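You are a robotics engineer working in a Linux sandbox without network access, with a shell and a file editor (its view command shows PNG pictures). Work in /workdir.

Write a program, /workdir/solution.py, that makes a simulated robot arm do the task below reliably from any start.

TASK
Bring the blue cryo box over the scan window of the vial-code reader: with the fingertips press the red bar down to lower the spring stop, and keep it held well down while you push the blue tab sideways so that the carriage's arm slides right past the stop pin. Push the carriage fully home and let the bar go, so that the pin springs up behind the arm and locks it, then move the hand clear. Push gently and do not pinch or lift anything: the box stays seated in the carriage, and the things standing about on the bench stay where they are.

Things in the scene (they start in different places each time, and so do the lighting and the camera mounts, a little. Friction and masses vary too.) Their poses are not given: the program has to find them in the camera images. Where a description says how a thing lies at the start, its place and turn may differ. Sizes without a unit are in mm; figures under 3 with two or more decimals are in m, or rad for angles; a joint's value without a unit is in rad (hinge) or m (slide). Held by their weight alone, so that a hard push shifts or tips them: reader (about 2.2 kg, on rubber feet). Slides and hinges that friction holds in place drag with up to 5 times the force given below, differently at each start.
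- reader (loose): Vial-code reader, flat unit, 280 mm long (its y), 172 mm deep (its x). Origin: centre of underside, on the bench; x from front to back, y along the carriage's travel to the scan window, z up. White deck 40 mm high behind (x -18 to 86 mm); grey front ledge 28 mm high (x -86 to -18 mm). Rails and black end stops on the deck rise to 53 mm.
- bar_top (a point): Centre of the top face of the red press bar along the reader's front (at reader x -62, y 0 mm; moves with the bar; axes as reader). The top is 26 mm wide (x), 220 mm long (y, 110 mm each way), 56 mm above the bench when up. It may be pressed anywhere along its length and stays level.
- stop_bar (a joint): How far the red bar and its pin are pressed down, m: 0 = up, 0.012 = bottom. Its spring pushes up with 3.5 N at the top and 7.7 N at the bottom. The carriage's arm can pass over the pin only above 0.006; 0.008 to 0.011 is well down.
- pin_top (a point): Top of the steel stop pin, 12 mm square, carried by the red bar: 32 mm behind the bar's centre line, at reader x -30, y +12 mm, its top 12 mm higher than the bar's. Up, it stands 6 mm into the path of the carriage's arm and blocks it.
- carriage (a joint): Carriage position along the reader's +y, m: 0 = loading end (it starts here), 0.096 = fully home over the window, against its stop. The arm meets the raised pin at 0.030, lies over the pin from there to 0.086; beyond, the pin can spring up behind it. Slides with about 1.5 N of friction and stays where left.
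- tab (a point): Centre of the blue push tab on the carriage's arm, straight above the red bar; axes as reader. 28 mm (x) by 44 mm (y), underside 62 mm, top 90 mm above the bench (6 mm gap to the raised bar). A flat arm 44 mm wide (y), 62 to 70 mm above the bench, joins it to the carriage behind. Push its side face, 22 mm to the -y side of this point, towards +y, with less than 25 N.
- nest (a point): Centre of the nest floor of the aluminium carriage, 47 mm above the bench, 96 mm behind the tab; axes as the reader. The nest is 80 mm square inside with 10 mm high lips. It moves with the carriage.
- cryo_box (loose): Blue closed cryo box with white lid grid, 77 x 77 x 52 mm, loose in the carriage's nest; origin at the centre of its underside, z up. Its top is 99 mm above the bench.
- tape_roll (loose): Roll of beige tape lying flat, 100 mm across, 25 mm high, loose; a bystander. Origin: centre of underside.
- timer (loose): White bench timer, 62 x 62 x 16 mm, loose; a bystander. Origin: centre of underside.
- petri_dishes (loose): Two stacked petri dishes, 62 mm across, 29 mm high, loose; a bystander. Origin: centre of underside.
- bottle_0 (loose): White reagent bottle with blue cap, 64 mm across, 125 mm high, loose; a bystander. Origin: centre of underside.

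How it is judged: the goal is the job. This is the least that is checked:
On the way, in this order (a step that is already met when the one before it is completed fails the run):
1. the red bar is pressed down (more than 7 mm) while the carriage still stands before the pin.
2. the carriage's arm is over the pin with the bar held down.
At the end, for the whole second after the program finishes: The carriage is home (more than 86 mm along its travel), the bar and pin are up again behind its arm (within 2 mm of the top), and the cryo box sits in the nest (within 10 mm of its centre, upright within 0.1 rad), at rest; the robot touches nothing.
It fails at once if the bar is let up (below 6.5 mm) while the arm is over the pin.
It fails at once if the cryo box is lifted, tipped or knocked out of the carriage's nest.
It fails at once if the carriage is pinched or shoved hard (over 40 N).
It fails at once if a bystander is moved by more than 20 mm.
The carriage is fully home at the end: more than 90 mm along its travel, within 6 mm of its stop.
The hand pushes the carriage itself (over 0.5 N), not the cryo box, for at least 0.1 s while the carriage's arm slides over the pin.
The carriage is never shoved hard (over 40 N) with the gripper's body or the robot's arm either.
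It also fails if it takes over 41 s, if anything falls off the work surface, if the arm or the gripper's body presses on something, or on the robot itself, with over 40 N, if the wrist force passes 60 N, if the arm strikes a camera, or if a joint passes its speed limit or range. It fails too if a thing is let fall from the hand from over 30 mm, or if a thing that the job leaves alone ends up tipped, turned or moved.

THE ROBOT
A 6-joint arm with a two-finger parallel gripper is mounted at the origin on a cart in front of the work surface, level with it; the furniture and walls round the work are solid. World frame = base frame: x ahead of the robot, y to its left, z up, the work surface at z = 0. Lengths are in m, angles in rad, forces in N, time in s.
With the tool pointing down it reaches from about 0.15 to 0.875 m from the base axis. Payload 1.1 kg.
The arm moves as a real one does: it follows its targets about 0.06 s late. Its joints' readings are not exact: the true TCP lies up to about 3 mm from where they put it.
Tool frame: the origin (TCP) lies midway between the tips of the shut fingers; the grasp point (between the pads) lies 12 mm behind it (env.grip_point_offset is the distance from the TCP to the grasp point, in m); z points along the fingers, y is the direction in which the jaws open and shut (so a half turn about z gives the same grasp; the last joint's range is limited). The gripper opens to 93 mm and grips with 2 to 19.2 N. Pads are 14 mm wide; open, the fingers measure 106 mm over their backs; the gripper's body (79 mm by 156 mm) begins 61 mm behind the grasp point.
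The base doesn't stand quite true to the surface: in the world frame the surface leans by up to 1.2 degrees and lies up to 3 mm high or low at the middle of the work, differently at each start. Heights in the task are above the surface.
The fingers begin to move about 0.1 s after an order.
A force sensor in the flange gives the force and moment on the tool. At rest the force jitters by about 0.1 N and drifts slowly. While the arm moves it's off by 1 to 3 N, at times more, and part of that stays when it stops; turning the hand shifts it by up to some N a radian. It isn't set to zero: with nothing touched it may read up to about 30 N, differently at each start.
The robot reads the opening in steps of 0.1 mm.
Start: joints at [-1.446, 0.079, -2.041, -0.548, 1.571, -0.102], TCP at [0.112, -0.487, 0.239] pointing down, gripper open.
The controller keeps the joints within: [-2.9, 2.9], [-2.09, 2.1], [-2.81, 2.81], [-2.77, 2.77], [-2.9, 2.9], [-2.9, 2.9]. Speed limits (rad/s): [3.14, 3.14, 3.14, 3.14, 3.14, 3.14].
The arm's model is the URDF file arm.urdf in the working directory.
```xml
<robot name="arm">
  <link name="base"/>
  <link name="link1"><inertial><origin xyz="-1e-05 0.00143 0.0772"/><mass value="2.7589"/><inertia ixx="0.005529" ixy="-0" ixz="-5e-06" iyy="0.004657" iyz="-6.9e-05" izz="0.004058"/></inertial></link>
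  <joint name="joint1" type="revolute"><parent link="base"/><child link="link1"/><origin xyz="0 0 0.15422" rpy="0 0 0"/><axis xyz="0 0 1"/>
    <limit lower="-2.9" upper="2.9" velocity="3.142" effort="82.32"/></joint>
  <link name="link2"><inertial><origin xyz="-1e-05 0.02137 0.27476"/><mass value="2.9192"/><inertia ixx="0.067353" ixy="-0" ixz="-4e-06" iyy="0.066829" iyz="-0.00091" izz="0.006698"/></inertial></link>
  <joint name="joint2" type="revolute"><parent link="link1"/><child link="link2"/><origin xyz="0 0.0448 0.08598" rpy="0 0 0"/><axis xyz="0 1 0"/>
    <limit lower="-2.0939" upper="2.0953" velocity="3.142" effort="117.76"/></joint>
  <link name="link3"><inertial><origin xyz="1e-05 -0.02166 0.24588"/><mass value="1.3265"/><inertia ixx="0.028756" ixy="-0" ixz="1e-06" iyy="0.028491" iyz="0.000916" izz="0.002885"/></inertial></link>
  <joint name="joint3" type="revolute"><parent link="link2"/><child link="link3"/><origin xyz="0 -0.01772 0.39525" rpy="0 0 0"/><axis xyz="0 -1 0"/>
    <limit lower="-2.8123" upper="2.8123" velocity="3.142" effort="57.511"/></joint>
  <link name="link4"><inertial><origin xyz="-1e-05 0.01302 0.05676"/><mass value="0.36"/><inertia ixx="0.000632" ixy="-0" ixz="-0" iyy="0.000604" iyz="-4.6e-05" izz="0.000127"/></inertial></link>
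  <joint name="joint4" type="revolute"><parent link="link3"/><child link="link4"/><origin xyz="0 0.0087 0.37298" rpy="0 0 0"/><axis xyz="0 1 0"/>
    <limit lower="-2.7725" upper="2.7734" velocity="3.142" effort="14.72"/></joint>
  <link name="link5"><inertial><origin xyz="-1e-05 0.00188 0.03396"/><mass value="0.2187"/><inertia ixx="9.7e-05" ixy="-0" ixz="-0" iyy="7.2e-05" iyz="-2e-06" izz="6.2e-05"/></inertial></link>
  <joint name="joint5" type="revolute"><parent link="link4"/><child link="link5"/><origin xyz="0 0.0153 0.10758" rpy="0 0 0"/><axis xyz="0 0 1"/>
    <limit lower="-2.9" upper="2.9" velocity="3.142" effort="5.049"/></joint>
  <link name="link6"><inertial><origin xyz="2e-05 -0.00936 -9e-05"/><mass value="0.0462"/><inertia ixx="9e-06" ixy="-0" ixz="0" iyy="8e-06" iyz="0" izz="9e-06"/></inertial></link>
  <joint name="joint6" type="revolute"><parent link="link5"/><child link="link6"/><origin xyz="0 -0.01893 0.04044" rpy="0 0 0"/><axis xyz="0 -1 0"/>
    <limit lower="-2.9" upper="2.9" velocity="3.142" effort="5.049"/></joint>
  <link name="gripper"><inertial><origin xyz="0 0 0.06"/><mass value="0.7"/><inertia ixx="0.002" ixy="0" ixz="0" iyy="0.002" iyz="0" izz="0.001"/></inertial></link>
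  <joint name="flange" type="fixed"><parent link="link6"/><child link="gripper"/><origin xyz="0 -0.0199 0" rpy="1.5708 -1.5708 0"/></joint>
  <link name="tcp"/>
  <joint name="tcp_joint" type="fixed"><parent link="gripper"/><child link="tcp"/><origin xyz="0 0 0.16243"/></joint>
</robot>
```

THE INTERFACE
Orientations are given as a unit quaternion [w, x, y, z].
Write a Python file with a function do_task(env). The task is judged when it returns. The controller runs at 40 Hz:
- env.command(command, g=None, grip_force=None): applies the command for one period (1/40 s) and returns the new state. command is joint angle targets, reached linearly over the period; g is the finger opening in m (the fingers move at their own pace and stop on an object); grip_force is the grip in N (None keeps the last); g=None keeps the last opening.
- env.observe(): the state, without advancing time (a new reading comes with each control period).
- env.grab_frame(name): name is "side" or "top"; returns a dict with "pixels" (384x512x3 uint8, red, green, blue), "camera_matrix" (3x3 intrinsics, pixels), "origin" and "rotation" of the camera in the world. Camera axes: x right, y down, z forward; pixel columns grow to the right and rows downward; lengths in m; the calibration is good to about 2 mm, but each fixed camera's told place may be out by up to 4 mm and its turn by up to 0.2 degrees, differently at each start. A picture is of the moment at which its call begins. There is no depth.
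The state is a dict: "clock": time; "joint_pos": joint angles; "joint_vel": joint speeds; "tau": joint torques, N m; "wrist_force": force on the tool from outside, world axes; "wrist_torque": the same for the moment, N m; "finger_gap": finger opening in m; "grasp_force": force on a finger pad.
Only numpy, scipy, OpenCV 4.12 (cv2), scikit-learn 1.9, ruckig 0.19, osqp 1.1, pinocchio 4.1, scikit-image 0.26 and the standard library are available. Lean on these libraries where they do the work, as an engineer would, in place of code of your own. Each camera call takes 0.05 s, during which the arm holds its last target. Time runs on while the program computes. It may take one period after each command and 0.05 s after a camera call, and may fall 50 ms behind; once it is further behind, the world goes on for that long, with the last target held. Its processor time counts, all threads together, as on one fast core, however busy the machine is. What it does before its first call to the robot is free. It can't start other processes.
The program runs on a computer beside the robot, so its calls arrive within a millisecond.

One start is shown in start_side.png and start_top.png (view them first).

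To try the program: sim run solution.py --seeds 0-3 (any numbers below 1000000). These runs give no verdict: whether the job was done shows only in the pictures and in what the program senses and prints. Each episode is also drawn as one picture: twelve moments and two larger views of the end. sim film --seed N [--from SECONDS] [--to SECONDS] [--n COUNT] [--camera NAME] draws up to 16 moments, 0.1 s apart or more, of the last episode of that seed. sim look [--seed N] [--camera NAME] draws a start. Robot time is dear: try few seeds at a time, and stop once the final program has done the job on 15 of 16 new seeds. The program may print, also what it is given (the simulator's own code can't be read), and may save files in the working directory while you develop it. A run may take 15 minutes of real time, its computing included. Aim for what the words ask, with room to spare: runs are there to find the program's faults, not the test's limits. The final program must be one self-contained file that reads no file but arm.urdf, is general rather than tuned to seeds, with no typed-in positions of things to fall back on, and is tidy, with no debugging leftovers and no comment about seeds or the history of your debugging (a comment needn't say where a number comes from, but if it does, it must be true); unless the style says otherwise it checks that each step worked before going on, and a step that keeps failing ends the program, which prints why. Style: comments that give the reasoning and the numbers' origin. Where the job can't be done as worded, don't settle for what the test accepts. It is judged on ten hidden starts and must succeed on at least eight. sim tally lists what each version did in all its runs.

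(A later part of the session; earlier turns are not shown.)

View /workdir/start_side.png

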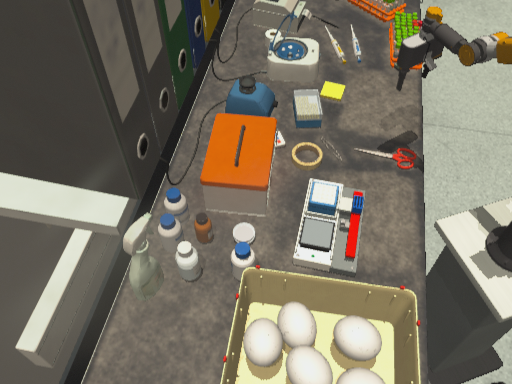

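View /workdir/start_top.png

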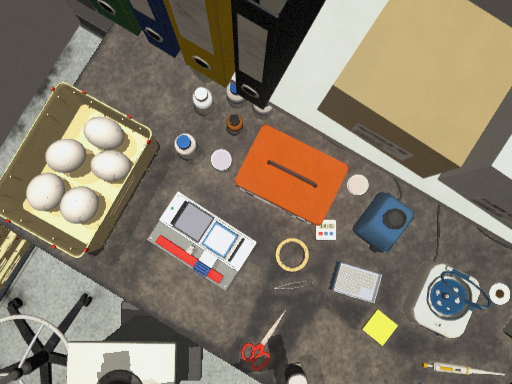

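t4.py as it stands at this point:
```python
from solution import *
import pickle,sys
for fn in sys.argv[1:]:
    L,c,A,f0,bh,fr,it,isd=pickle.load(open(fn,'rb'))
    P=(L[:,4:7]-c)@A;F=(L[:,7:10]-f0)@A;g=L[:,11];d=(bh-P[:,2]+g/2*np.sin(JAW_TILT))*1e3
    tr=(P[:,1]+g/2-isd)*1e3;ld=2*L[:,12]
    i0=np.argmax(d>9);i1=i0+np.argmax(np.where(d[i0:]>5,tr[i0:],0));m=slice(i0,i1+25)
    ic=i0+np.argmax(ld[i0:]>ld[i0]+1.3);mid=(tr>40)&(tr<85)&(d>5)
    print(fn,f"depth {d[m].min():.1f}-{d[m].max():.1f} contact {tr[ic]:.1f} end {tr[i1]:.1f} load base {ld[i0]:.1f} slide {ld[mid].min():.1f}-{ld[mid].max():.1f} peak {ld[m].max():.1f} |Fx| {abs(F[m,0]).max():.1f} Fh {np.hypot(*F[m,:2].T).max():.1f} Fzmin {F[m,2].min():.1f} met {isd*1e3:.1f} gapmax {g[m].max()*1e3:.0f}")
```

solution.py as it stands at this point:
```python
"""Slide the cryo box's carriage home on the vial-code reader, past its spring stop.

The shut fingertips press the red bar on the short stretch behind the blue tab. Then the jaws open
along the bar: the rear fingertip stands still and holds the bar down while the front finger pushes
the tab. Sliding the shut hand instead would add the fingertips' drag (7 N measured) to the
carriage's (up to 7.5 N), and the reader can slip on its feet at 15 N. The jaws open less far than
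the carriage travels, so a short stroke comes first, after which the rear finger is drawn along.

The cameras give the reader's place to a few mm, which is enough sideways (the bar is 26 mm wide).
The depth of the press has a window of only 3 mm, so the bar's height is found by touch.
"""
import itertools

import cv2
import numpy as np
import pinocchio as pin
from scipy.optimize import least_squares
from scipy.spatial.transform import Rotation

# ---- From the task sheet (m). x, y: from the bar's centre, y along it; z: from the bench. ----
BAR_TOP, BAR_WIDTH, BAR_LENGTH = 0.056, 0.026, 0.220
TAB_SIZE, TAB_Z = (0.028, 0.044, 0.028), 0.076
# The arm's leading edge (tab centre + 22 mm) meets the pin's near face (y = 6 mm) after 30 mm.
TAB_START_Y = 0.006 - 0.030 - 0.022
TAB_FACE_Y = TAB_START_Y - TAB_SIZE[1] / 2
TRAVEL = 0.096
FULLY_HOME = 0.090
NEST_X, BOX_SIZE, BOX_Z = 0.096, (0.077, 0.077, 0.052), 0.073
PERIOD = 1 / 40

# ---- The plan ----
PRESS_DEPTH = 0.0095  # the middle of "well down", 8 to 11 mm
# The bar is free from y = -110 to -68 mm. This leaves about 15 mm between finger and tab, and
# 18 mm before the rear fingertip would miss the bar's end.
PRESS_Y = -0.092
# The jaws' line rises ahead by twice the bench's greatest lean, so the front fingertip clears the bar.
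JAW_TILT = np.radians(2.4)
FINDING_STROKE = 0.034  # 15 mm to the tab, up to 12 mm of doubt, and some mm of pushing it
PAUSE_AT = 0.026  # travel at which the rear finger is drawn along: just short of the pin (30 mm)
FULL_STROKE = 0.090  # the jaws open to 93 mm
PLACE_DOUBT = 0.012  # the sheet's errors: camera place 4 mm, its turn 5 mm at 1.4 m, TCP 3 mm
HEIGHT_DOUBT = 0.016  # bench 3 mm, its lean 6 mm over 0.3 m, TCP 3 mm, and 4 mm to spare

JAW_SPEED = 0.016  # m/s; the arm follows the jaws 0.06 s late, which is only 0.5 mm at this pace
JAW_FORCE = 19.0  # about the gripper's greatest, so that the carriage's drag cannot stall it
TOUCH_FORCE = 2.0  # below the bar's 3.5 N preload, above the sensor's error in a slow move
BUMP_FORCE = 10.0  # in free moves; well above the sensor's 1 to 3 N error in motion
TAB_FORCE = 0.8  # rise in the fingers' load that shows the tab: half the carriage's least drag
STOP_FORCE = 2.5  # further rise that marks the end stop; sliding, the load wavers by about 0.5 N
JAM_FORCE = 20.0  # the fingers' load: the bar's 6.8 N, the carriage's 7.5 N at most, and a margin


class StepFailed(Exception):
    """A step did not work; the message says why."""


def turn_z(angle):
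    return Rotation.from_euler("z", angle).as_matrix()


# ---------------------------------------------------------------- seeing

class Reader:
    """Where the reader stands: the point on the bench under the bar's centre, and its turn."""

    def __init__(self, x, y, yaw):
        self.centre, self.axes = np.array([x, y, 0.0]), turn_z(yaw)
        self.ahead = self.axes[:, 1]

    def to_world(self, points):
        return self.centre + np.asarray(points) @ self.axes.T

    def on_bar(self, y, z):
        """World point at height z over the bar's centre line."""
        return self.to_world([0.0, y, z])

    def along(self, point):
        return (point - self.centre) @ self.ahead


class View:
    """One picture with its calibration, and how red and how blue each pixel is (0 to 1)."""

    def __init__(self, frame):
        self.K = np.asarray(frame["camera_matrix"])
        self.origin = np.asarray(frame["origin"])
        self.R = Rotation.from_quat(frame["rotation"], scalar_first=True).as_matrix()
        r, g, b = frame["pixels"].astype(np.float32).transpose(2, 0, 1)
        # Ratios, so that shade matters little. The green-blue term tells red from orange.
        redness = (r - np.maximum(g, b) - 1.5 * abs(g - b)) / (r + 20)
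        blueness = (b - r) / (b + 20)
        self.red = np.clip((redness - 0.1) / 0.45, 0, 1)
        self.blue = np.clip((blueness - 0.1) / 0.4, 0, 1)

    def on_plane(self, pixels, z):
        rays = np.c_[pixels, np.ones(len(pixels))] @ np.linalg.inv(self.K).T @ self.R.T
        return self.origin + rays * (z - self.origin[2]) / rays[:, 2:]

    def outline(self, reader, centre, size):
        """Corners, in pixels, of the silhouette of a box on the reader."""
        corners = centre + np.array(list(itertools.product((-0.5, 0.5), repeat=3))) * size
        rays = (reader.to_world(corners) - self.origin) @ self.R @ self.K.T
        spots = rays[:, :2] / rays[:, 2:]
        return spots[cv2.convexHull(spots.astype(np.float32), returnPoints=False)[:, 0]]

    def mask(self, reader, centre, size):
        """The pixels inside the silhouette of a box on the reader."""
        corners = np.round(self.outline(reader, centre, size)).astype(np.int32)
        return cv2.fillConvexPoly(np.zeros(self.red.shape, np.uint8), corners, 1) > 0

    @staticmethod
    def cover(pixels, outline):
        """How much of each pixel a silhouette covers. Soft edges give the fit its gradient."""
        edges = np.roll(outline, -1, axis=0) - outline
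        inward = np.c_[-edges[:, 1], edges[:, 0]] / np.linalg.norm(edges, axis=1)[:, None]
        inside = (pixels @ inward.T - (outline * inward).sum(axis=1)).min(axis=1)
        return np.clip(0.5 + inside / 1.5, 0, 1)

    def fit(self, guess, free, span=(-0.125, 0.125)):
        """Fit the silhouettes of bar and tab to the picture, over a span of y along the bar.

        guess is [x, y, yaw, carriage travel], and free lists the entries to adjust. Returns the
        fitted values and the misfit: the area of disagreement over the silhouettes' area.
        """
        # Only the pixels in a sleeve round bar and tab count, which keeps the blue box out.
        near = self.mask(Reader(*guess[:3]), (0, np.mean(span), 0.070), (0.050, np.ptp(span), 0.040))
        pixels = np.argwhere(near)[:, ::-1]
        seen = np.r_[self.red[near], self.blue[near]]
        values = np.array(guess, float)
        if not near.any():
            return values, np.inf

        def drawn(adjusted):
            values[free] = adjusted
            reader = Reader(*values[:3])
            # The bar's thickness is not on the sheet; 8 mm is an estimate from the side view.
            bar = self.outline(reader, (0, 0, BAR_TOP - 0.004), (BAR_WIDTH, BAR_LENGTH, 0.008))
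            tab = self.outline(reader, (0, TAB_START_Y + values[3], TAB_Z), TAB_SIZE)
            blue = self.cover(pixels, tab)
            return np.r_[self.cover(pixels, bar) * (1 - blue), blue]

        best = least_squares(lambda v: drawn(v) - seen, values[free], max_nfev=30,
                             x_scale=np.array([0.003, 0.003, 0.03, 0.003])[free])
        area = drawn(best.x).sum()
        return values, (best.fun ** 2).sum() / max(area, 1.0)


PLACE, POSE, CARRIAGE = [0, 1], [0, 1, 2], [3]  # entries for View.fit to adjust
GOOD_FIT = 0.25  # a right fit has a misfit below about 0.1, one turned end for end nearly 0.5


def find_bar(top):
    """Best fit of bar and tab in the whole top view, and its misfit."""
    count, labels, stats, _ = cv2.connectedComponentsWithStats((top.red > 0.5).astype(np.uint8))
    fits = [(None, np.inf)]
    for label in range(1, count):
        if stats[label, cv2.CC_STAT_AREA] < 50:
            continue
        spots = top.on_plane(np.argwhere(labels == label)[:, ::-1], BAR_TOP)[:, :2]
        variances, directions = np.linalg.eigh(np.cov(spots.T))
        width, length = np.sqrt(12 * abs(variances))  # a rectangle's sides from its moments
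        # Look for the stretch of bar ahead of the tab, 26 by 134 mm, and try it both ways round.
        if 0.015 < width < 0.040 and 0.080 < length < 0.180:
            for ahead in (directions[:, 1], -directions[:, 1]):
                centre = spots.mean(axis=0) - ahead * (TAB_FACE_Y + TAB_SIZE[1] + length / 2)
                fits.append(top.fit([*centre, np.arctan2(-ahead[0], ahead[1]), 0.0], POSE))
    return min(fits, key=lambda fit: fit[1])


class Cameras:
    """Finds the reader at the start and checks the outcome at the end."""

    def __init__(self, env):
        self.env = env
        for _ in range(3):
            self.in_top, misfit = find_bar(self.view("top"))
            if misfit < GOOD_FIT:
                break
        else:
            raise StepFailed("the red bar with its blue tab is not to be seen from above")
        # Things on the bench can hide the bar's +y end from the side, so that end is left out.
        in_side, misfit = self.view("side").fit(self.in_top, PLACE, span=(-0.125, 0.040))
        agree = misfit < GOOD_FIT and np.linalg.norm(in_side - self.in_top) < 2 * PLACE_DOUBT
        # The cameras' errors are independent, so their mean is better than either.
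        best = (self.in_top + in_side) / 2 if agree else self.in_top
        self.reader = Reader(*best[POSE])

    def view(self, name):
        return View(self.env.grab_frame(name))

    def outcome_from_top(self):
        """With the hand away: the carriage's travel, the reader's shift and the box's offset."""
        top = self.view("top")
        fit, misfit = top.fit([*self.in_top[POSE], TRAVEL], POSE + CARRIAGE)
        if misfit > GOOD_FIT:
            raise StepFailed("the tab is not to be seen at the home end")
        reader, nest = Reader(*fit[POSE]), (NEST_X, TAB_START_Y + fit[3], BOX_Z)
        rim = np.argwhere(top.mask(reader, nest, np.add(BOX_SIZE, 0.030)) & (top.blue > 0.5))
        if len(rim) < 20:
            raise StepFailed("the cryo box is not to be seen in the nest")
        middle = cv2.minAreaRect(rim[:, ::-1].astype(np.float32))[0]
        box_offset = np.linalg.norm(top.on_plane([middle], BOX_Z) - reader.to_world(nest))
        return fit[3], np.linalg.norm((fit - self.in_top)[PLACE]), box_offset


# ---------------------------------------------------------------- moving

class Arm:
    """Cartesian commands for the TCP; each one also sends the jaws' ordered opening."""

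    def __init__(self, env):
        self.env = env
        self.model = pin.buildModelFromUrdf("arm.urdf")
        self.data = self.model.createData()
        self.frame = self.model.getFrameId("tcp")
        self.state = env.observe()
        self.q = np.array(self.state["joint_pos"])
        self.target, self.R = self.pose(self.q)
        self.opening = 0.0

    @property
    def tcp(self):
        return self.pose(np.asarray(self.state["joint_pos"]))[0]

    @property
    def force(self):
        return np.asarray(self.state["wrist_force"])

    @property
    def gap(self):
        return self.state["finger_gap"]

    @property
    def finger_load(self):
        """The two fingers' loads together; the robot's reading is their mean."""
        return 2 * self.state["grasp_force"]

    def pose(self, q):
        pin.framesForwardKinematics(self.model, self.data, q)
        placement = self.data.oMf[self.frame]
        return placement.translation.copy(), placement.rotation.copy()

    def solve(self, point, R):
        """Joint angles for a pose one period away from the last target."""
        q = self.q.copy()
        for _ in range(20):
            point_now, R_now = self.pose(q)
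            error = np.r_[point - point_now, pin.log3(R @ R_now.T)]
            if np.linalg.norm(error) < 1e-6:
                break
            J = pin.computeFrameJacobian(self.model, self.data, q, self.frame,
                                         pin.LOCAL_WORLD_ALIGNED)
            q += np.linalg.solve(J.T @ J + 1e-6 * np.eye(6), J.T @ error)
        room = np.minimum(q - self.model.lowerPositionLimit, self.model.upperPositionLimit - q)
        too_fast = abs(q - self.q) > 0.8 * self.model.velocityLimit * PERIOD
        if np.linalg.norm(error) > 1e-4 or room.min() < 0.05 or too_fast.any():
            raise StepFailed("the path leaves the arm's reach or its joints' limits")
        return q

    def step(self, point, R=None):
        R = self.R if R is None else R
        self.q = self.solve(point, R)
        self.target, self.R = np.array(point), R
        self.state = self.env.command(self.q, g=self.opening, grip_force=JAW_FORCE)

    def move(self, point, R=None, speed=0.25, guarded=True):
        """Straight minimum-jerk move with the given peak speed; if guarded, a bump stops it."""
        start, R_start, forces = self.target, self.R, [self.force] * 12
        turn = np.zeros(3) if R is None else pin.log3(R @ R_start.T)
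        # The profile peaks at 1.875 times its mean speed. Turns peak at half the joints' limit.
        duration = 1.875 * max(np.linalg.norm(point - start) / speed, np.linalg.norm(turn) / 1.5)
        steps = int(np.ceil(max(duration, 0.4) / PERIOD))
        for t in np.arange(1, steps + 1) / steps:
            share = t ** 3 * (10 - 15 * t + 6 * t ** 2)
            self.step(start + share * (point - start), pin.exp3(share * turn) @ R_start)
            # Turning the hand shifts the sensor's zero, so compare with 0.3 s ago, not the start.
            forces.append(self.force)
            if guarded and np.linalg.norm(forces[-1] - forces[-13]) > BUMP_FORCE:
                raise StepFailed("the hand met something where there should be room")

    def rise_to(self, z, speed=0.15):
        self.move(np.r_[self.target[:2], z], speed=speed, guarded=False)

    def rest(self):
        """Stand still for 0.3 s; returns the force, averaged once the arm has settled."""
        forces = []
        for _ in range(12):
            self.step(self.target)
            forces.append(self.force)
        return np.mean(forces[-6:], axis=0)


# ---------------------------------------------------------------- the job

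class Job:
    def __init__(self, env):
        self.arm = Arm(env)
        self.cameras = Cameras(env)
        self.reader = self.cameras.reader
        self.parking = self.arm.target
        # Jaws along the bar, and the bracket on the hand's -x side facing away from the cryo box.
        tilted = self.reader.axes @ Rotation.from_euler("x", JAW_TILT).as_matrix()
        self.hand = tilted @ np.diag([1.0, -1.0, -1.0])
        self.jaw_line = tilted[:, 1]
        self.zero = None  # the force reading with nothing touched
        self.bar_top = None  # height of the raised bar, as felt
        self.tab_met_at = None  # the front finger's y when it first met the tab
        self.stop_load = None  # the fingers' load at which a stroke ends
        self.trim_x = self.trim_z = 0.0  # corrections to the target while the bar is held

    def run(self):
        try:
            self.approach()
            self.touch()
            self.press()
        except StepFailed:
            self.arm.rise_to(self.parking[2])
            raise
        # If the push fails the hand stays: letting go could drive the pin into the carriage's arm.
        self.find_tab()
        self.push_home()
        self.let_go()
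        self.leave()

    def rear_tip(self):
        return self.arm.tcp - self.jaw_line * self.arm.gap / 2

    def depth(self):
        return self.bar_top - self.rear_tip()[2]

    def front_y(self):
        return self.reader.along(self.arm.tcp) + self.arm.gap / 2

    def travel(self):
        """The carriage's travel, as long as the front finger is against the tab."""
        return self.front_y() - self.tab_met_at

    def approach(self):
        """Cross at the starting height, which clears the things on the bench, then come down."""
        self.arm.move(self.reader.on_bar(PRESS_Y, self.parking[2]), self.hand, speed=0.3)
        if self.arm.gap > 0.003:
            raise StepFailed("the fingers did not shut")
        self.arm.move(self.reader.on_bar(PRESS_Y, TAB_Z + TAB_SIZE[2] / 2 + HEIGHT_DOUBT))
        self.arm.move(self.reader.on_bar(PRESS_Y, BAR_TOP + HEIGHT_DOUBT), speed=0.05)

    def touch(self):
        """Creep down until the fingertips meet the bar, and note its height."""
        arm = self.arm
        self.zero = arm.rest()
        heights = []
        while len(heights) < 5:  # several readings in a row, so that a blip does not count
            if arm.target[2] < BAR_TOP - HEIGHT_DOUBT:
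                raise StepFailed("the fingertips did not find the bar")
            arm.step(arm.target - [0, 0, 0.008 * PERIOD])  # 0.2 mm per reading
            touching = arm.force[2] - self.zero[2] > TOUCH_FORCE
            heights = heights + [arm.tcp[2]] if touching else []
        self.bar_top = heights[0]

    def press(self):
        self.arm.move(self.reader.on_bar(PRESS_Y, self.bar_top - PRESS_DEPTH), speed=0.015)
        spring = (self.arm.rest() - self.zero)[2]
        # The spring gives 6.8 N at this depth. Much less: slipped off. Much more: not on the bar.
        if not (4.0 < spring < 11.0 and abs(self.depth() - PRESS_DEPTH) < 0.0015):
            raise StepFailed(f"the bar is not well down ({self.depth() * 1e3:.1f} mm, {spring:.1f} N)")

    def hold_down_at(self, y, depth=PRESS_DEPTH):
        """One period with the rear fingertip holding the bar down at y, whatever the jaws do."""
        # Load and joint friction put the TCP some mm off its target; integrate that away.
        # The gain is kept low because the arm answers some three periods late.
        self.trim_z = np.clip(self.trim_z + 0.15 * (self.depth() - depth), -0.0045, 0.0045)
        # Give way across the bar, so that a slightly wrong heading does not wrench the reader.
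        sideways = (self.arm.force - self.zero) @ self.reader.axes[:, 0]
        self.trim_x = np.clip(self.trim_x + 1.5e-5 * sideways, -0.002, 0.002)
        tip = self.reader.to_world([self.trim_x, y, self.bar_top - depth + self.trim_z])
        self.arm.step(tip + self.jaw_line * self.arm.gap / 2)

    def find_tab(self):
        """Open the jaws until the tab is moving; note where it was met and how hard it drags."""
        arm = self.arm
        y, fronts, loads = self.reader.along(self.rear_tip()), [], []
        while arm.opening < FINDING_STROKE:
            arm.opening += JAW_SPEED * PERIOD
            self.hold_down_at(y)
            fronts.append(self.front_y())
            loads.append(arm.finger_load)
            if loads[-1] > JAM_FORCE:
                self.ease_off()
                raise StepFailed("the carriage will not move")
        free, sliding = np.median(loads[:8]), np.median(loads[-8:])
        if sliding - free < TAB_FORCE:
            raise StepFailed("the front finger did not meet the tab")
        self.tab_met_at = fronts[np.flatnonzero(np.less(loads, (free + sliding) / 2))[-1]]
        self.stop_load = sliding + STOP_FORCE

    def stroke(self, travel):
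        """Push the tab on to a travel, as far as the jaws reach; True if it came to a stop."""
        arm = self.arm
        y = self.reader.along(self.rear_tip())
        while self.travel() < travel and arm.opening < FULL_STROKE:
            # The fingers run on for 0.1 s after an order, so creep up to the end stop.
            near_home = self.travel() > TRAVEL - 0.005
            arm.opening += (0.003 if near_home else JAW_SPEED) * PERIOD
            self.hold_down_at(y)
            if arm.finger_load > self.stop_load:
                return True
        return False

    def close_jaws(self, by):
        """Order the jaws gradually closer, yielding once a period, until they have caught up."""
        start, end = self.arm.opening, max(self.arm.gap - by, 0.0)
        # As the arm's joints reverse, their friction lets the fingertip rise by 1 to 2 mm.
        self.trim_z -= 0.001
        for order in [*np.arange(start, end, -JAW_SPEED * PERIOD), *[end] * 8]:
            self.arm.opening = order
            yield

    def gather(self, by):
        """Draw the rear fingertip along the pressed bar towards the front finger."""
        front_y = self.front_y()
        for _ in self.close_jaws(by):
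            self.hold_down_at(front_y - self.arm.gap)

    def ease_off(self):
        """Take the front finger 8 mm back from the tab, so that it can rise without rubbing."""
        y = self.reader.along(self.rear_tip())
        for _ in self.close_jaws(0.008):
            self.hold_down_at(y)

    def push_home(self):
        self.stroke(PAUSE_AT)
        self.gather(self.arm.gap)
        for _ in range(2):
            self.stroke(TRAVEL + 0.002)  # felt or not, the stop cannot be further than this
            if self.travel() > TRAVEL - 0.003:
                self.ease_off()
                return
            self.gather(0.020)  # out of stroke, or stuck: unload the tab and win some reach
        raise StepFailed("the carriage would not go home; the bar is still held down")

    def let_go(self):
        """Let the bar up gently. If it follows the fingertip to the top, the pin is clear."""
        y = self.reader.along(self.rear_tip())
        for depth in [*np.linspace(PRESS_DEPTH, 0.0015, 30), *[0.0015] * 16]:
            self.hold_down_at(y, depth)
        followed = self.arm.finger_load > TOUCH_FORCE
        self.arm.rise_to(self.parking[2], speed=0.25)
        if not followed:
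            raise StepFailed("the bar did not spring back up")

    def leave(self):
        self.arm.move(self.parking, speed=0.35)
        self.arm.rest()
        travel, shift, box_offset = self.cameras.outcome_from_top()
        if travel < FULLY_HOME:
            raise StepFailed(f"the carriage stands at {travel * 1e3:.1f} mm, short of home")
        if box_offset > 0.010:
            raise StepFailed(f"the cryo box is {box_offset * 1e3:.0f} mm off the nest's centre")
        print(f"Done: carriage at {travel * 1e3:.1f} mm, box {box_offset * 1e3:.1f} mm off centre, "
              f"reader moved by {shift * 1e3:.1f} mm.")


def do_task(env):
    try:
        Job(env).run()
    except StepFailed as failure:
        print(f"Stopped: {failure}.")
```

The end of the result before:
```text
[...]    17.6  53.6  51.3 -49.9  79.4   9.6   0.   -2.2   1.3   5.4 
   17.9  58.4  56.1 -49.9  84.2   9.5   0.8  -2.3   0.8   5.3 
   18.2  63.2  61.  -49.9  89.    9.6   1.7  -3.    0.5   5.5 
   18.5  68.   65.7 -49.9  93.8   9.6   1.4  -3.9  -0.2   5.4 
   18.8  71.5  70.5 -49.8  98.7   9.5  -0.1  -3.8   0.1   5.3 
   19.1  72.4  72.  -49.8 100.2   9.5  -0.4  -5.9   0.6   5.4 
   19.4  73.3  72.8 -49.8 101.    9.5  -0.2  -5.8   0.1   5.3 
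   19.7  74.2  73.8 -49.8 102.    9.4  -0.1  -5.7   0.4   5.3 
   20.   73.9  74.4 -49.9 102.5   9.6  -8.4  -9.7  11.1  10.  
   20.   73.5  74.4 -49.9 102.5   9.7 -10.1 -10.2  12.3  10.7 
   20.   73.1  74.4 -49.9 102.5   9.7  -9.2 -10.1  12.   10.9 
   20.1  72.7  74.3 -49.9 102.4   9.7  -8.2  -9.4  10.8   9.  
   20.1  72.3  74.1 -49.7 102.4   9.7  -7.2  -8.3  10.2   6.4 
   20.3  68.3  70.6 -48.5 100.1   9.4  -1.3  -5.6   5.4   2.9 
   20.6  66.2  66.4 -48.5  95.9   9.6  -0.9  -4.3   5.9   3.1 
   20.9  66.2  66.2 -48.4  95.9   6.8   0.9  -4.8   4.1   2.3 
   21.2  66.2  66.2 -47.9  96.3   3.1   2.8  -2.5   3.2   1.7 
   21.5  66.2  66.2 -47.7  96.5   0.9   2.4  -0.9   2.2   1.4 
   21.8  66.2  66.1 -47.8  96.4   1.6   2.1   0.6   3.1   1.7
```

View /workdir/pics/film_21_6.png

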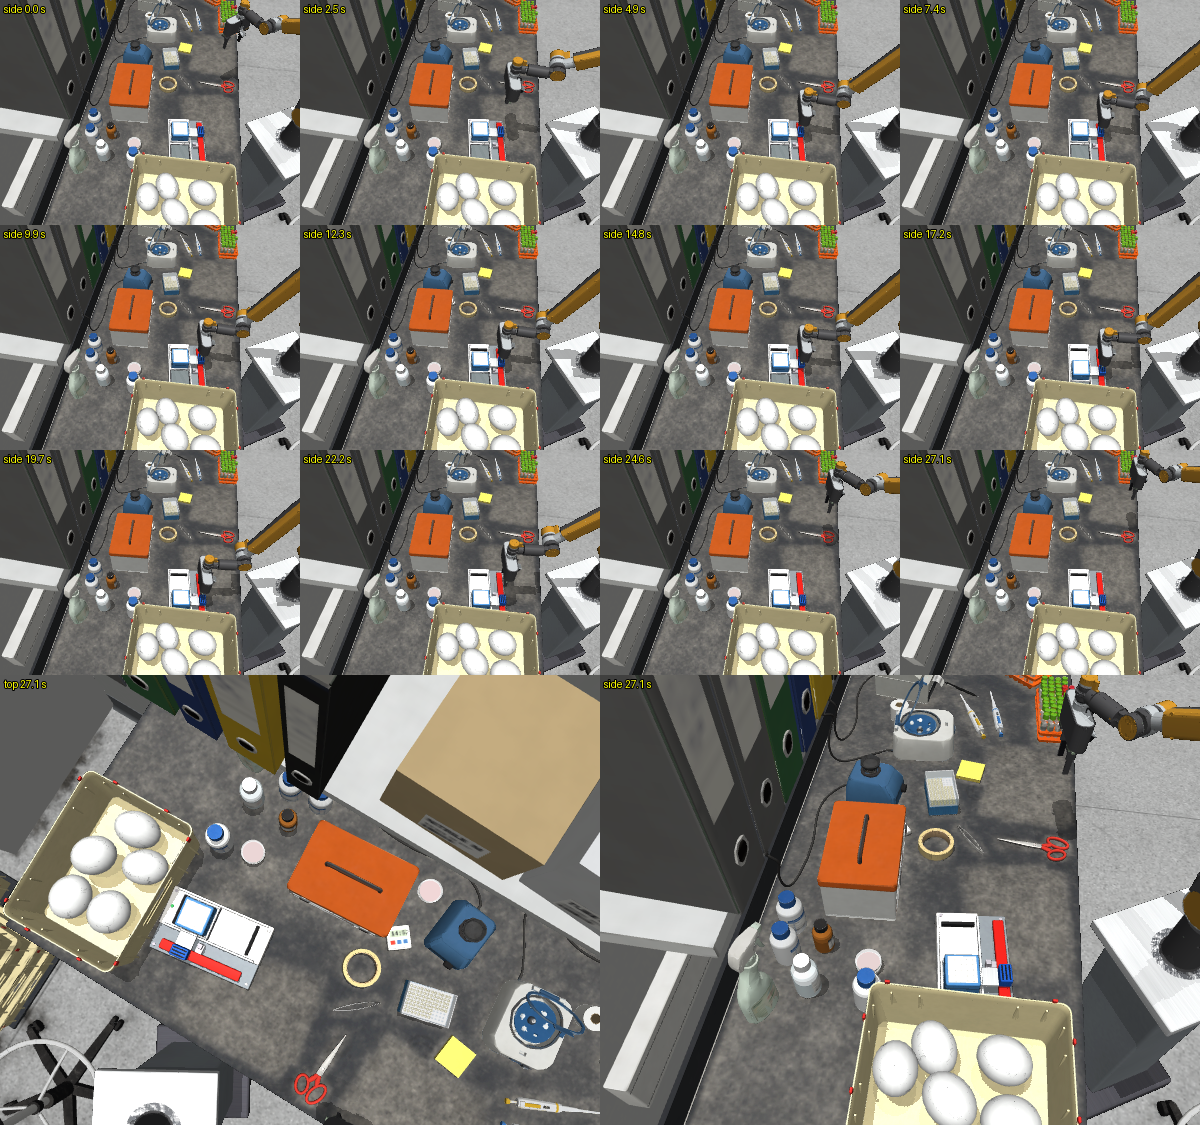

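```bash
cd /workdir; python - <<'E'
s=open('solution.py').read()
def rep(a,b):
    global s
    assert s.count(a)==1,a
    s=s.replace(a,b)
i=s.index("        # As the arm's joints reverse");j=s.index("            yield\n")
s=s[:i]+'''        for count, order in enumerate([*np.arange(start, end, -JAW_SPEED * PERIOD), *[end] * 8]):
            self.arm.opening = order
            # As the arm's joints reverse, their friction lets the fingertip rise by 1 to 2 mm.
            # Offset that, but only after the fingers' 0.1 s delay, when the tab is unloaded.
            if 5 <= count < 9:
                self.trim_z -= 0.0003
'''+s[j:]
rep('"""Push the tab on to a travel, as far as the jaws reach; True if it came to a stop."""','"""Push the tab on to a travel, or until it comes to a stop or the jaws are wide open."""')
rep('''                return True
        return False
''','''                return
''')
rep("            self.stroke(TRAVEL + 0.002)  # felt or not, the stop cannot be further than this\n","            self.stroke(TRAVEL + 0.002)  # felt or not, the stop cannot be further than this\n            # The travel is good to 1 mm, and 3 mm from home the arm is 7 mm past the pin.\n")
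rep("STOP_FORCE = 2.5  # further rise that marks the end stop; sliding, the load wavers by about 0.5 N","STOP_FORCE = 2.5  # further rise that marks the end stop; sliding, the load wavers by under 1 N")
open('solution.py','w').write(s)
E
rm data/r*.pkl; cat solution.py wrap.txt > dev.py; sim run dev.py --seeds 4; sed -i 's/^FULL_STROKE = 0.090/FULL_STROKE = 0.068/' dev.py; sim run dev.py --seeds 1; python t4.py data/r*.pkl; sed -n '1,55p;/^class Job/,$p' solution.py
```

```text
seed 4: ran (27.35 s)
  peaks (forces smoothed over 0.04 s; joint_speed as a share of its limit): {'wrist_N': 8.67, 'joint_speed': 0.25}
  printed:
    Done: carriage at 97.0 mm, box 0.9 mm off centre, reader moved by 0.6 mm.
    log 48586 0.06270284364997758
seed 4 drawn, picture: /workdir/pics/film_22_4.png
1 run
seed 1: ran (28.57 s)
  peaks (forces smoothed over 0.04 s; joint_speed as a share of its limit): {'wrist_N': 8.46, 'joint_speed': 0.24}
  printed:
    Done: carriage at 96.1 mm, box 0.9 mm off centre, reader moved by 0.1 mm.
    log 42773 0.061116019995089255
seed 1 drawn, picture: /workdir/pics/film_23_1.png
1 run
data/r42773.pkl depth 8.0-10.5 contact 0.2 end 96.3 load base 6.0 slide 5.3-12.8 peak 16.0 |Fx| 6.9 Fh 9.2 Fzmin -2.4 met -75.0 gapmax 68
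data/r48586.pkl depth 8.6-10.3 contact 0.4 end 96.7 load base 6.0 slide 10.3-11.2 peak 19.5 |Fx| 6.7 Fh 7.6 Fzmin -0.2 met -72.2 gapmax 75
"""Slide the cryo box's carriage home on the vial-code reader, past its spring stop.

The shut fingertips press the red bar on the short stretch behind the blue tab. Then the jaws open
along the bar: the rear fingertip stands still and holds the bar down while the front finger pushes
the tab. Sliding the shut hand instead would add the fingertips' drag (7 N measured) to the
carriage's (up to 7.5 N), and the reader can slip on its feet at 15 N. The jaws open less far than
the carriage travels, so a short stroke comes first, after which the rear finger is drawn along.

The cameras give the reader's place to a few mm, which is enough sideways (the bar is 26 mm wide).
The depth of the press has a window of only 3 mm, so the bar's height is found by touch.
"""
import itertools

import cv2
import numpy as np
import pinocchio as pin
from scipy.optimize import least_squares
from scipy.spatial.transform import Rotation

# ---- From the task sheet (m). x, y: from the bar's centre, y along it; z: from the bench. ----
BAR_TOP, BAR_WIDTH, BAR_LENGTH = 0.056, 0.026, 0.220
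TAB_SIZE, TAB_Z = (0.028, 0.044, 0.028), 0.076
# The arm's leading edge (tab centre + 22 mm) meets the pin's near face (y = 6 mm) after 30 mm.
TAB_START_Y = 0.006 - 0.030 - 0.022
TAB_FACE_Y = TAB_START_Y - TAB_SIZE[1] / 2
TRAVEL = 0.096
FULLY_HOME = 0.090
NEST_X, BOX_SIZE, BOX_Z = 0.096, (0.077, 0.077, 0.052), 0.073
PERIOD = 1 / 40

# ---- The plan ----
PRESS_DEPTH = 0.0095  # the middle of "well down", 8 to 11 mm
# The bar is free from y = -110 to -68 mm. This leaves about 15 mm between finger and tab, and
# 18 mm before the rear fingertip would miss the bar's end.
PRESS_Y = -0.092
# The jaws' line rises ahead by twice the bench's greatest lean, so the front fingertip clears the bar.
JAW_TILT = np.radians(2.4)
FINDING_STROKE = 0.034  # 15 mm to the tab, up to 12 mm of doubt, and some mm of pushing it
PAUSE_AT = 0.026  # travel at which the rear finger is drawn along: just short of the pin (30 mm)
FULL_STROKE = 0.090  # the jaws open to 93 mm
PLACE_DOUBT = 0.012  # the sheet's errors: camera place 4 mm, its turn 5 mm at 1.4 m, TCP 3 mm
HEIGHT_DOUBT = 0.016  # bench 3 mm, its lean 6 mm over 0.3 m, TCP 3 mm, and 4 mm to spare

JAW_SPEED = 0.016  # m/s; the arm follows the jaws 0.06 s late, which is only 0.5 mm at this pace
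JAW_FORCE = 19.0  # about the gripper's greatest, so that the carriage's drag cannot stall it
TOUCH_FORCE = 2.0  # below the bar's 3.5 N preload, above the sensor's error in a slow move
BUMP_FORCE = 10.0  # in free moves; well above the sensor's 1 to 3 N error in motion
TAB_FORCE = 0.8  # rise in the fingers' load that shows the tab: half the carriage's least drag
STOP_FORCE = 2.5  # further rise that marks the end stop; sliding, the load wavers by under 1 N
JAM_FORCE = 20.0  # the fingers' load: the bar's 6.8 N, the carriage's 7.5 N at most, and a margin


class StepFailed(Exception):
    """A step did not work; the message says why."""

class Job:
    def __init__(self, env):
        self.arm = Arm(env)
        self.cameras = Cameras(env)
        self.reader = self.cameras.reader
        self.parking = self.arm.target
        # Jaws along the bar, and the bracket on the hand's -x side facing away from the cryo box.
        tilted = self.reader.axes @ Rotation.from_euler("x", JAW_TILT).as_matrix()
        self.hand = tilted @ np.diag([1.0, -1.0, -1.0])
        self.jaw_line = tilted[:, 1]
        self.zero = None  # the force reading with nothing touched
        self.bar_top = None  # height of the raised bar, as felt
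        self.tab_met_at = None  # the front finger's y when it first met the tab
        self.stop_load = None  # the fingers' load at which a stroke ends
        self.trim_x = self.trim_z = 0.0  # corrections to the target while the bar is held

    def run(self):
        try:
            self.approach()
            self.touch()
            self.press()
        except StepFailed:
            self.arm.rise_to(self.parking[2])
            raise
        # If the push fails the hand stays: letting go could drive the pin into the carriage's arm.
        self.find_tab()
        self.push_home()
        self.let_go()
        self.leave()

    def rear_tip(self):
        return self.arm.tcp - self.jaw_line * self.arm.gap / 2

    def depth(self):
        return self.bar_top - self.rear_tip()[2]

    def front_y(self):
        return self.reader.along(self.arm.tcp) + self.arm.gap / 2

    def travel(self):
        """The carriage's travel, as long as the front finger is against the tab."""
        return self.front_y() - self.tab_met_at

    def approach(self):
        """Cross at the starting height, which clears the things on the bench, then come down."""
        self.arm.move(self.reader.on_bar(PRESS_Y, self.parking[2]), self.hand, speed=0.3)
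        if self.arm.gap > 0.003:
            raise StepFailed("the fingers did not shut")
        self.arm.move(self.reader.on_bar(PRESS_Y, TAB_Z + TAB_SIZE[2] / 2 + HEIGHT_DOUBT))
        self.arm.move(self.reader.on_bar(PRESS_Y, BAR_TOP + HEIGHT_DOUBT), speed=0.05)

    def touch(self):
        """Creep down until the fingertips meet the bar, and note its height."""
        arm = self.arm
        self.zero = arm.rest()
        heights = []
        while len(heights) < 5:  # several readings in a row, so that a blip does not count
            if arm.target[2] < BAR_TOP - HEIGHT_DOUBT:
                raise StepFailed("the fingertips did not find the bar")
            arm.step(arm.target - [0, 0, 0.008 * PERIOD])  # 0.2 mm per reading
            touching = arm.force[2] - self.zero[2] > TOUCH_FORCE
            heights = heights + [arm.tcp[2]] if touching else []
        self.bar_top = heights[0]

    def press(self):
        self.arm.move(self.reader.on_bar(PRESS_Y, self.bar_top - PRESS_DEPTH), speed=0.015)
        spring = (self.arm.rest() - self.zero)[2]
        # The spring gives 6.8 N at this depth. Much less: slipped off. Much more: not on the bar.
        if not (4.0 < spring < 11.0 and abs(self.depth() - PRESS_DEPTH) < 0.0015):
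            raise StepFailed(f"the bar is not well down ({self.depth() * 1e3:.1f} mm, {spring:.1f} N)")

    def hold_down_at(self, y, depth=PRESS_DEPTH):
        """One period with the rear fingertip holding the bar down at y, whatever the jaws do."""
        # Load and joint friction put the TCP some mm off its target; integrate that away.
        # The gain is kept low because the arm answers some three periods late.
        self.trim_z = np.clip(self.trim_z + 0.15 * (self.depth() - depth), -0.0045, 0.0045)
        # Give way across the bar, so that a slightly wrong heading does not wrench the reader.
        sideways = (self.arm.force - self.zero) @ self.reader.axes[:, 0]
        self.trim_x = np.clip(self.trim_x + 1.5e-5 * sideways, -0.002, 0.002)
        tip = self.reader.to_world([self.trim_x, y, self.bar_top - depth + self.trim_z])
        self.arm.step(tip + self.jaw_line * self.arm.gap / 2)

    def find_tab(self):
        """Open the jaws until the tab is moving; note where it was met and how hard it drags."""
        arm = self.arm
        y, fronts, loads = self.reader.along(self.rear_tip()), [], []
        while arm.opening < FINDING_STROKE:
            arm.opening += JAW_SPEED * PERIOD
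            self.hold_down_at(y)
            fronts.append(self.front_y())
            loads.append(arm.finger_load)
            if loads[-1] > JAM_FORCE:
                self.ease_off()
                raise StepFailed("the carriage will not move")
        free, sliding = np.median(loads[:8]), np.median(loads[-8:])
        if sliding - free < TAB_FORCE:
            raise StepFailed("the front finger did not meet the tab")
        self.tab_met_at = fronts[np.flatnonzero(np.less(loads, (free + sliding) / 2))[-1]]
        self.stop_load = sliding + STOP_FORCE

    def stroke(self, travel):
        """Push the tab on to a travel, or until it comes to a stop or the jaws are wide open."""
        arm = self.arm
        y = self.reader.along(self.rear_tip())
        while self.travel() < travel and arm.opening < FULL_STROKE:
            # The fingers run on for 0.1 s after an order, so creep up to the end stop.
            near_home = self.travel() > TRAVEL - 0.005
            arm.opening += (0.003 if near_home else JAW_SPEED) * PERIOD
            self.hold_down_at(y)
            if arm.finger_load > self.stop_load:
                return

    def close_jaws(self, by):
        """Order the jaws gradually closer, yielding once a period, until they have caught up."""
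        start, end = self.arm.opening, max(self.arm.gap - by, 0.0)
        for count, order in enumerate([*np.arange(start, end, -JAW_SPEED * PERIOD), *[end] * 8]):
            self.arm.opening = order
            # As the arm's joints reverse, their friction lets the fingertip rise by 1 to 2 mm.
            # Offset that, but only after the fingers' 0.1 s delay, when the tab is unloaded.
            if 5 <= count < 9:
                self.trim_z -= 0.0003
            yield

    def gather(self, by):
        """Draw the rear fingertip along the pressed bar towards the front finger."""
        front_y = self.front_y()
        for _ in self.close_jaws(by):
            self.hold_down_at(front_y - self.arm.gap)

    def ease_off(self):
        """Take the front finger 8 mm back from the tab, so that it can rise without rubbing."""
        y = self.reader.along(self.rear_tip())
        for _ in self.close_jaws(0.008):
            self.hold_down_at(y)

    def push_home(self):
        self.stroke(PAUSE_AT)
        self.gather(self.arm.gap)
        for _ in range(2):
            self.stroke(TRAVEL + 0.002)  # felt or not, the stop cannot be further than this
            # The travel is good to 1 mm, and 3 mm from home the arm is 7 mm past the pin.
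            if self.travel() > TRAVEL - 0.003:
                self.ease_off()
                return
            self.gather(0.020)  # out of stroke, or stuck: unload the tab and win some reach
        raise StepFailed("the carriage would not go home; the bar is still held down")

    def let_go(self):
        """Let the bar up gently. If it follows the fingertip to the top, the pin is clear."""
        y = self.reader.along(self.rear_tip())
        for depth in [*np.linspace(PRESS_DEPTH, 0.0015, 30), *[0.0015] * 16]:
            self.hold_down_at(y, depth)
        followed = self.arm.finger_load > TOUCH_FORCE
        self.arm.rise_to(self.parking[2], speed=0.25)
        if not followed:
            raise StepFailed("the bar did not spring back up")

    def leave(self):
        self.arm.move(self.parking, speed=0.35)
        self.arm.rest()
        travel, shift, box_offset = self.cameras.outcome_from_top()
        if travel < FULLY_HOME:
            raise StepFailed(f"the carriage stands at {travel * 1e3:.1f} mm, short of home")
        if box_offset > 0.010:
            raise StepFailed(f"the cryo box is {box_offset * 1e3:.0f} mm off the nest's centre")
        print(f"Done: carriage at {travel * 1e3:.1f} mm, box {box_offset * 1e3:.1f} mm off centre, "
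              f"reader moved by {shift * 1e3:.1f} mm.")


def do_task(env):
    try:
        Job(env).run()
    except StepFailed as failure:
        print(f"Stopped: {failure}.")
```

```bash
cd /workdir; python - <<'E'
s=open('solution.py').read()
def rep(a,b):
    global s
    assert s.count(a)==1,a
    s=s.replace(a,b)
rep("TAB_FORCE = 0.8  # rise in the fingers' load that shows the tab: half the carriage's least drag","TAB_FORCE = 0.5  # rise in the fingers' load that shows the tab: a third of the carriage's least drag")
rep("while the bar is held\n","while the bar is held\n        self.held_depths = []  # the bar's depth in each period of the push, for the closing report\n")
rep("        self.arm.step(tip + self.jaw_line * self.arm.gap / 2)\n","        self.arm.step(tip + self.jaw_line * self.arm.gap / 2)\n        if depth == PRESS_DEPTH:\n            self.held_depths.append(self.depth())\n")
rep('''f"reader moved by {shift * 1e3:.1f} mm.")''','''f"reader moved by {shift * 1e3:.1f} mm, bar held "
              f"{min(self.held_depths) * 1e3:.1f} to {max(self.held_depths) * 1e3:.1f} mm down.")''')
open('solution.py','w').write(s)
E
sim run solution.py --seeds 100-105 | grep -v -e drawn -e printed
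```

```text
seed 100: ran (28.45 s)
  peaks (forces smoothed over 0.04 s; joint_speed as a share of its limit): {'wrist_N': 9.05, 'joint_speed': 0.26}
    Done: carriage at 96.6 mm, box 4.4 mm off centre, reader moved by 0.6 mm, bar held 8.9 to 10.5 mm down.
seed 101: ran (28.5 s)
  peaks (forces smoothed over 0.04 s; joint_speed as a share of its limit): {'wrist_N': 8.99, 'joint_speed': 0.25}
    Done: carriage at 96.2 mm, box 2.2 mm off centre, reader moved by 0.4 mm, bar held 8.3 to 10.1 mm down.
seed 102: ran (27.85 s)
  peaks (forces smoothed over 0.04 s; joint_speed as a share of its limit): {'wrist_N': 9.41, 'joint_speed': 0.26}
    Done: carriage at 96.3 mm, box 2.5 mm off centre, reader moved by 0.2 mm, bar held 8.9 to 10.0 mm down.
seed 103: ran (26.67 s)
  peaks (forces smoothed over 0.04 s; joint_speed as a share of its limit): {'wrist_N': 9.01, 'joint_speed': 0.25}
    Done: carriage at 96.1 mm, box 0.1 mm off centre, reader moved by 0.2 mm, bar held 8.1 to 10.3 mm down.
seed 104: ran (27.02 s)
  peaks (forces smoothed over 0.04 s; joint_speed as a share of its limit): {'wrist_N': 8.63, 'joint_speed': 0.26}
    Done: carriage at 96.2 mm, box 2.2 mm off centre, reader moved by 0.1 mm, bar held 8.3 to 10.3 mm down.
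seed 105: ran (26.3 s)
  peaks (forces smoothed over 0.04 s; joint_speed as a share of its limit): {'wrist_N': 8.74, 'joint_speed': 0.26}
    Done: carriage at 96.8 mm, box 1.9 mm off centre, reader moved by 0.3 mm, bar held 8.4 to 10.1 mm down.
6 run
```

```bash
cd /workdir; sim run solution.py --seeds 106-110 | grep -v -e printed
```

```text
seed 106: ran (27.77 s)
  peaks (forces smoothed over 0.04 s; joint_speed as a share of its limit): {'wrist_N': 9.28, 'joint_speed': 0.28}
    Done: carriage at 95.9 mm, box 1.4 mm off centre, reader moved by 0.1 mm, bar held 8.5 to 10.0 mm down.
seed 107: ran (27.75 s)
  peaks (forces smoothed over 0.04 s; joint_speed as a share of its limit): {'wrist_N': 8.73, 'joint_speed': 0.24}
    Done: carriage at 96.9 mm, box 1.5 mm off centre, reader moved by 0.7 mm, bar held 8.6 to 10.1 mm down.
seed 108: ran (27.8 s)
  peaks (forces smoothed over 0.04 s; joint_speed as a share of its limit): {'wrist_N': 9.34, 'joint_speed': 0.25}
    Done: carriage at 96.3 mm, box 0.6 mm off centre, reader moved by 0.2 mm, bar held 8.8 to 10.4 mm down.
seed 109: ran (27.65 s)
  peaks (forces smoothed over 0.04 s; joint_speed as a share of its limit): {'wrist_N': 8.78, 'joint_speed': 0.24}
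    Done: carriage at 96.7 mm, box 2.0 mm off centre, reader moved by 0.8 mm, bar held 8.7 to 10.0 mm down.
seed 110: ran (28.77 s)
  peaks (forces smoothed over 0.04 s; joint_speed as a share of its limit): {'wrist_N': 9.43, 'joint_speed': 0.25}
    Done: carriage at 96.6 mm, box 2.8 mm off centre, reader moved by 0.3 mm, bar held 8.2 to 10.1 mm down.
seed 106 drawn, picture: /workdir/pics/film_34_106.png
seed 107 drawn, picture: /workdir/pics/film_34_107.png
seed 108 drawn, picture: /workdir/pics/film_34_108.png
seed 109 drawn, picture: /workdir/pics/film_34_109.png
seed 110 drawn, picture: /workdir/pics/film_34_110.png
5 run
```

```bash
cd /workdir; sim run solution.py --seeds 111-115 | grep -v -e printed -e drawn; sim tally; python - <<'E'
import cv2,glob,numpy as np
T=[]
for s in range(100,116):
    f=glob.glob(f'pics/film_*_{s}.png')
    im=cv2.imread(f[-1])[780:1080,90:490].copy() if f else np.zeros((300,400,3),'u1')
    cv2.putText(im,str(s),(5,20),0,.7,(0,255,255),2);T.append(im)
cv2.imwrite('z.png',np.vstack([np.hstack(T[i:i+4]) for i in range(0,16,4)]))
E
```

View /workdir/z.png

```text
seed 111: ran (26.92 s)
  peaks (forces smoothed over 0.04 s; joint_speed as a share of its limit): {'wrist_N': 9.24, 'joint_speed': 0.26}
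    Done: carriage at 96.8 mm, box 0.1 mm off centre, reader moved by 0.7 mm, bar held 8.5 to 10.2 mm down.
seed 112: ran (28.02 s)
  peaks (forces smoothed over 0.04 s; joint_speed as a share of its limit): {'wrist_N': 9.06, 'joint_speed': 0.27}
    Done: carriage at 96.1 mm, box 1.8 mm off centre, reader moved by 0.3 mm, bar held 8.8 to 10.0 mm down.
seed 113: ran (26.4 s)
  peaks (forces smoothed over 0.04 s; joint_speed as a share of its limit): {'wrist_N': 8.67, 'joint_speed': 0.25}
    Done: carriage at 96.3 mm, box 2.2 mm off centre, reader moved by 0.2 mm, bar held 8.5 to 10.3 mm down.
seed 114: ran (28.15 s)
  peaks (forces smoothed over 0.04 s; joint_speed as a share of its limit): {'wrist_N': 8.78, 'joint_speed': 0.24}
    Done: carriage at 96.9 mm, box 1.9 mm off centre, reader moved by 0.8 mm, bar held 8.0 to 10.2 mm down.
seed 115: ran (27.22 s)
  peaks (forces smoothed over 0.04 s; joint_speed as a share of its limit): {'wrist_N': 8.74, 'joint_speed': 0.26}
    Done: carriage at 97.0 mm, box 2.5 mm off centre, reader moved by 0.6 mm, bar held 8.9 to 10.1 mm down.
5 run
version 1, cap.py: 8 runs, on seeds 0-7; peak wrist force 0 N, highest fall 0 mm, largest shift of a thing to be left alone 0 mm
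version 2, e1.py: 1 runs, on seeds 0; peak wrist force 18 N, highest fall 0 mm, largest shift of a thing to be left alone 0 mm
version 3, dev.py: 2 runs, on seeds 0-1; peak wrist force 18 N, highest fall 0 mm, largest shift of a thing to be left alone 0 mm
version 4, e2.py: 1 runs, on seeds 1; peak wrist force 9 N, highest fall 0 mm, largest shift of a thing to be left alone 0 mm
version 5, dev.py: 1 runs, on seeds 1; peak wrist force 11 N, highest fall 0 mm, largest shift of a thing to be left alone 0 mm
version 6, dev.py: 4 runs, on seeds 0-3; peak wrist force 10 N, highest fall 0 mm, largest shift of a thing to be left alone 0 mm
version 7, dev.py: 4 runs, on seeds 1,4-6; peak wrist force 17 N, highest fall 0 mm, largest shift of a thing to be left alone 0 mm
version 8, dev.py: 1 runs, on seeds 4; peak wrist force 9 N, highest fall 0 mm, largest shift of a thing to be left alone 0 mm
version 9, dev.py: 1 runs, on seeds 1; peak wrist force 8 N, highest fall 0 mm, largest shift of a thing to be left alone 0 mm
version 10, solution.py as it stands: 16 runs, on seeds 100-115; peak wrist force 9 N, highest fall 0 mm, largest shift of a thing to be left alone 0 mm
```

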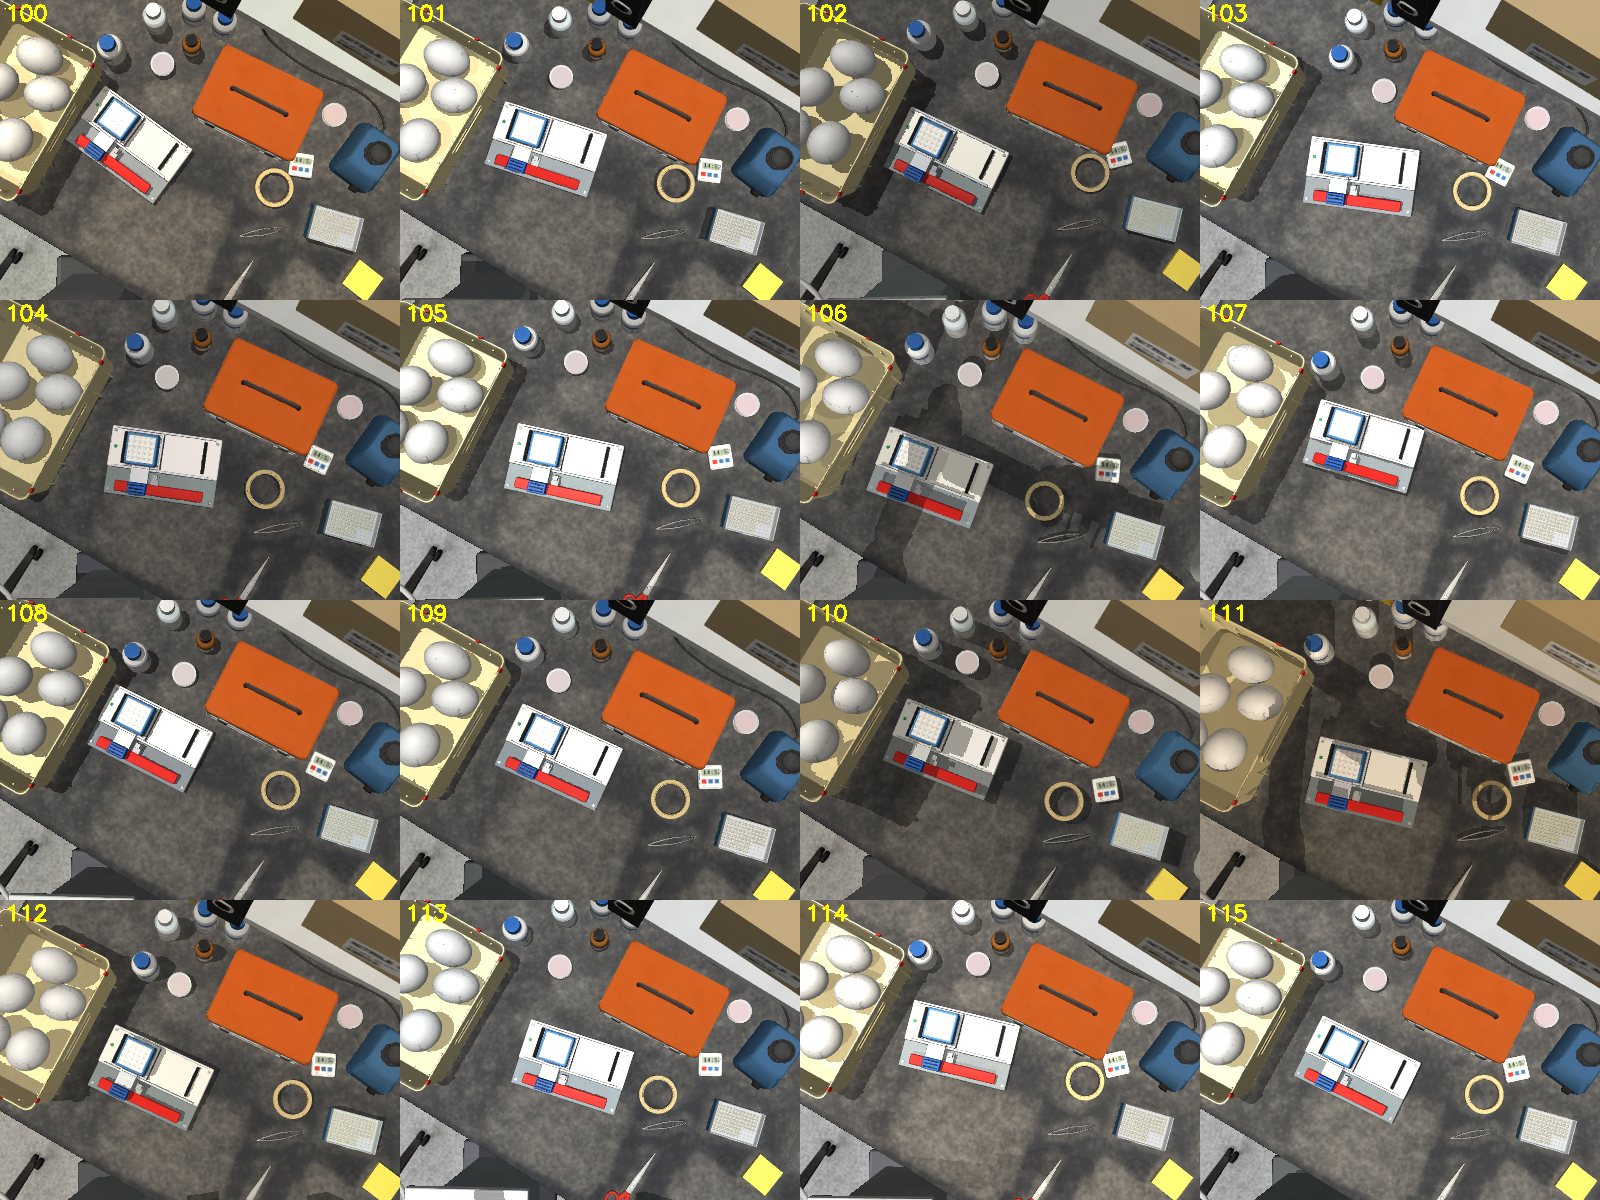

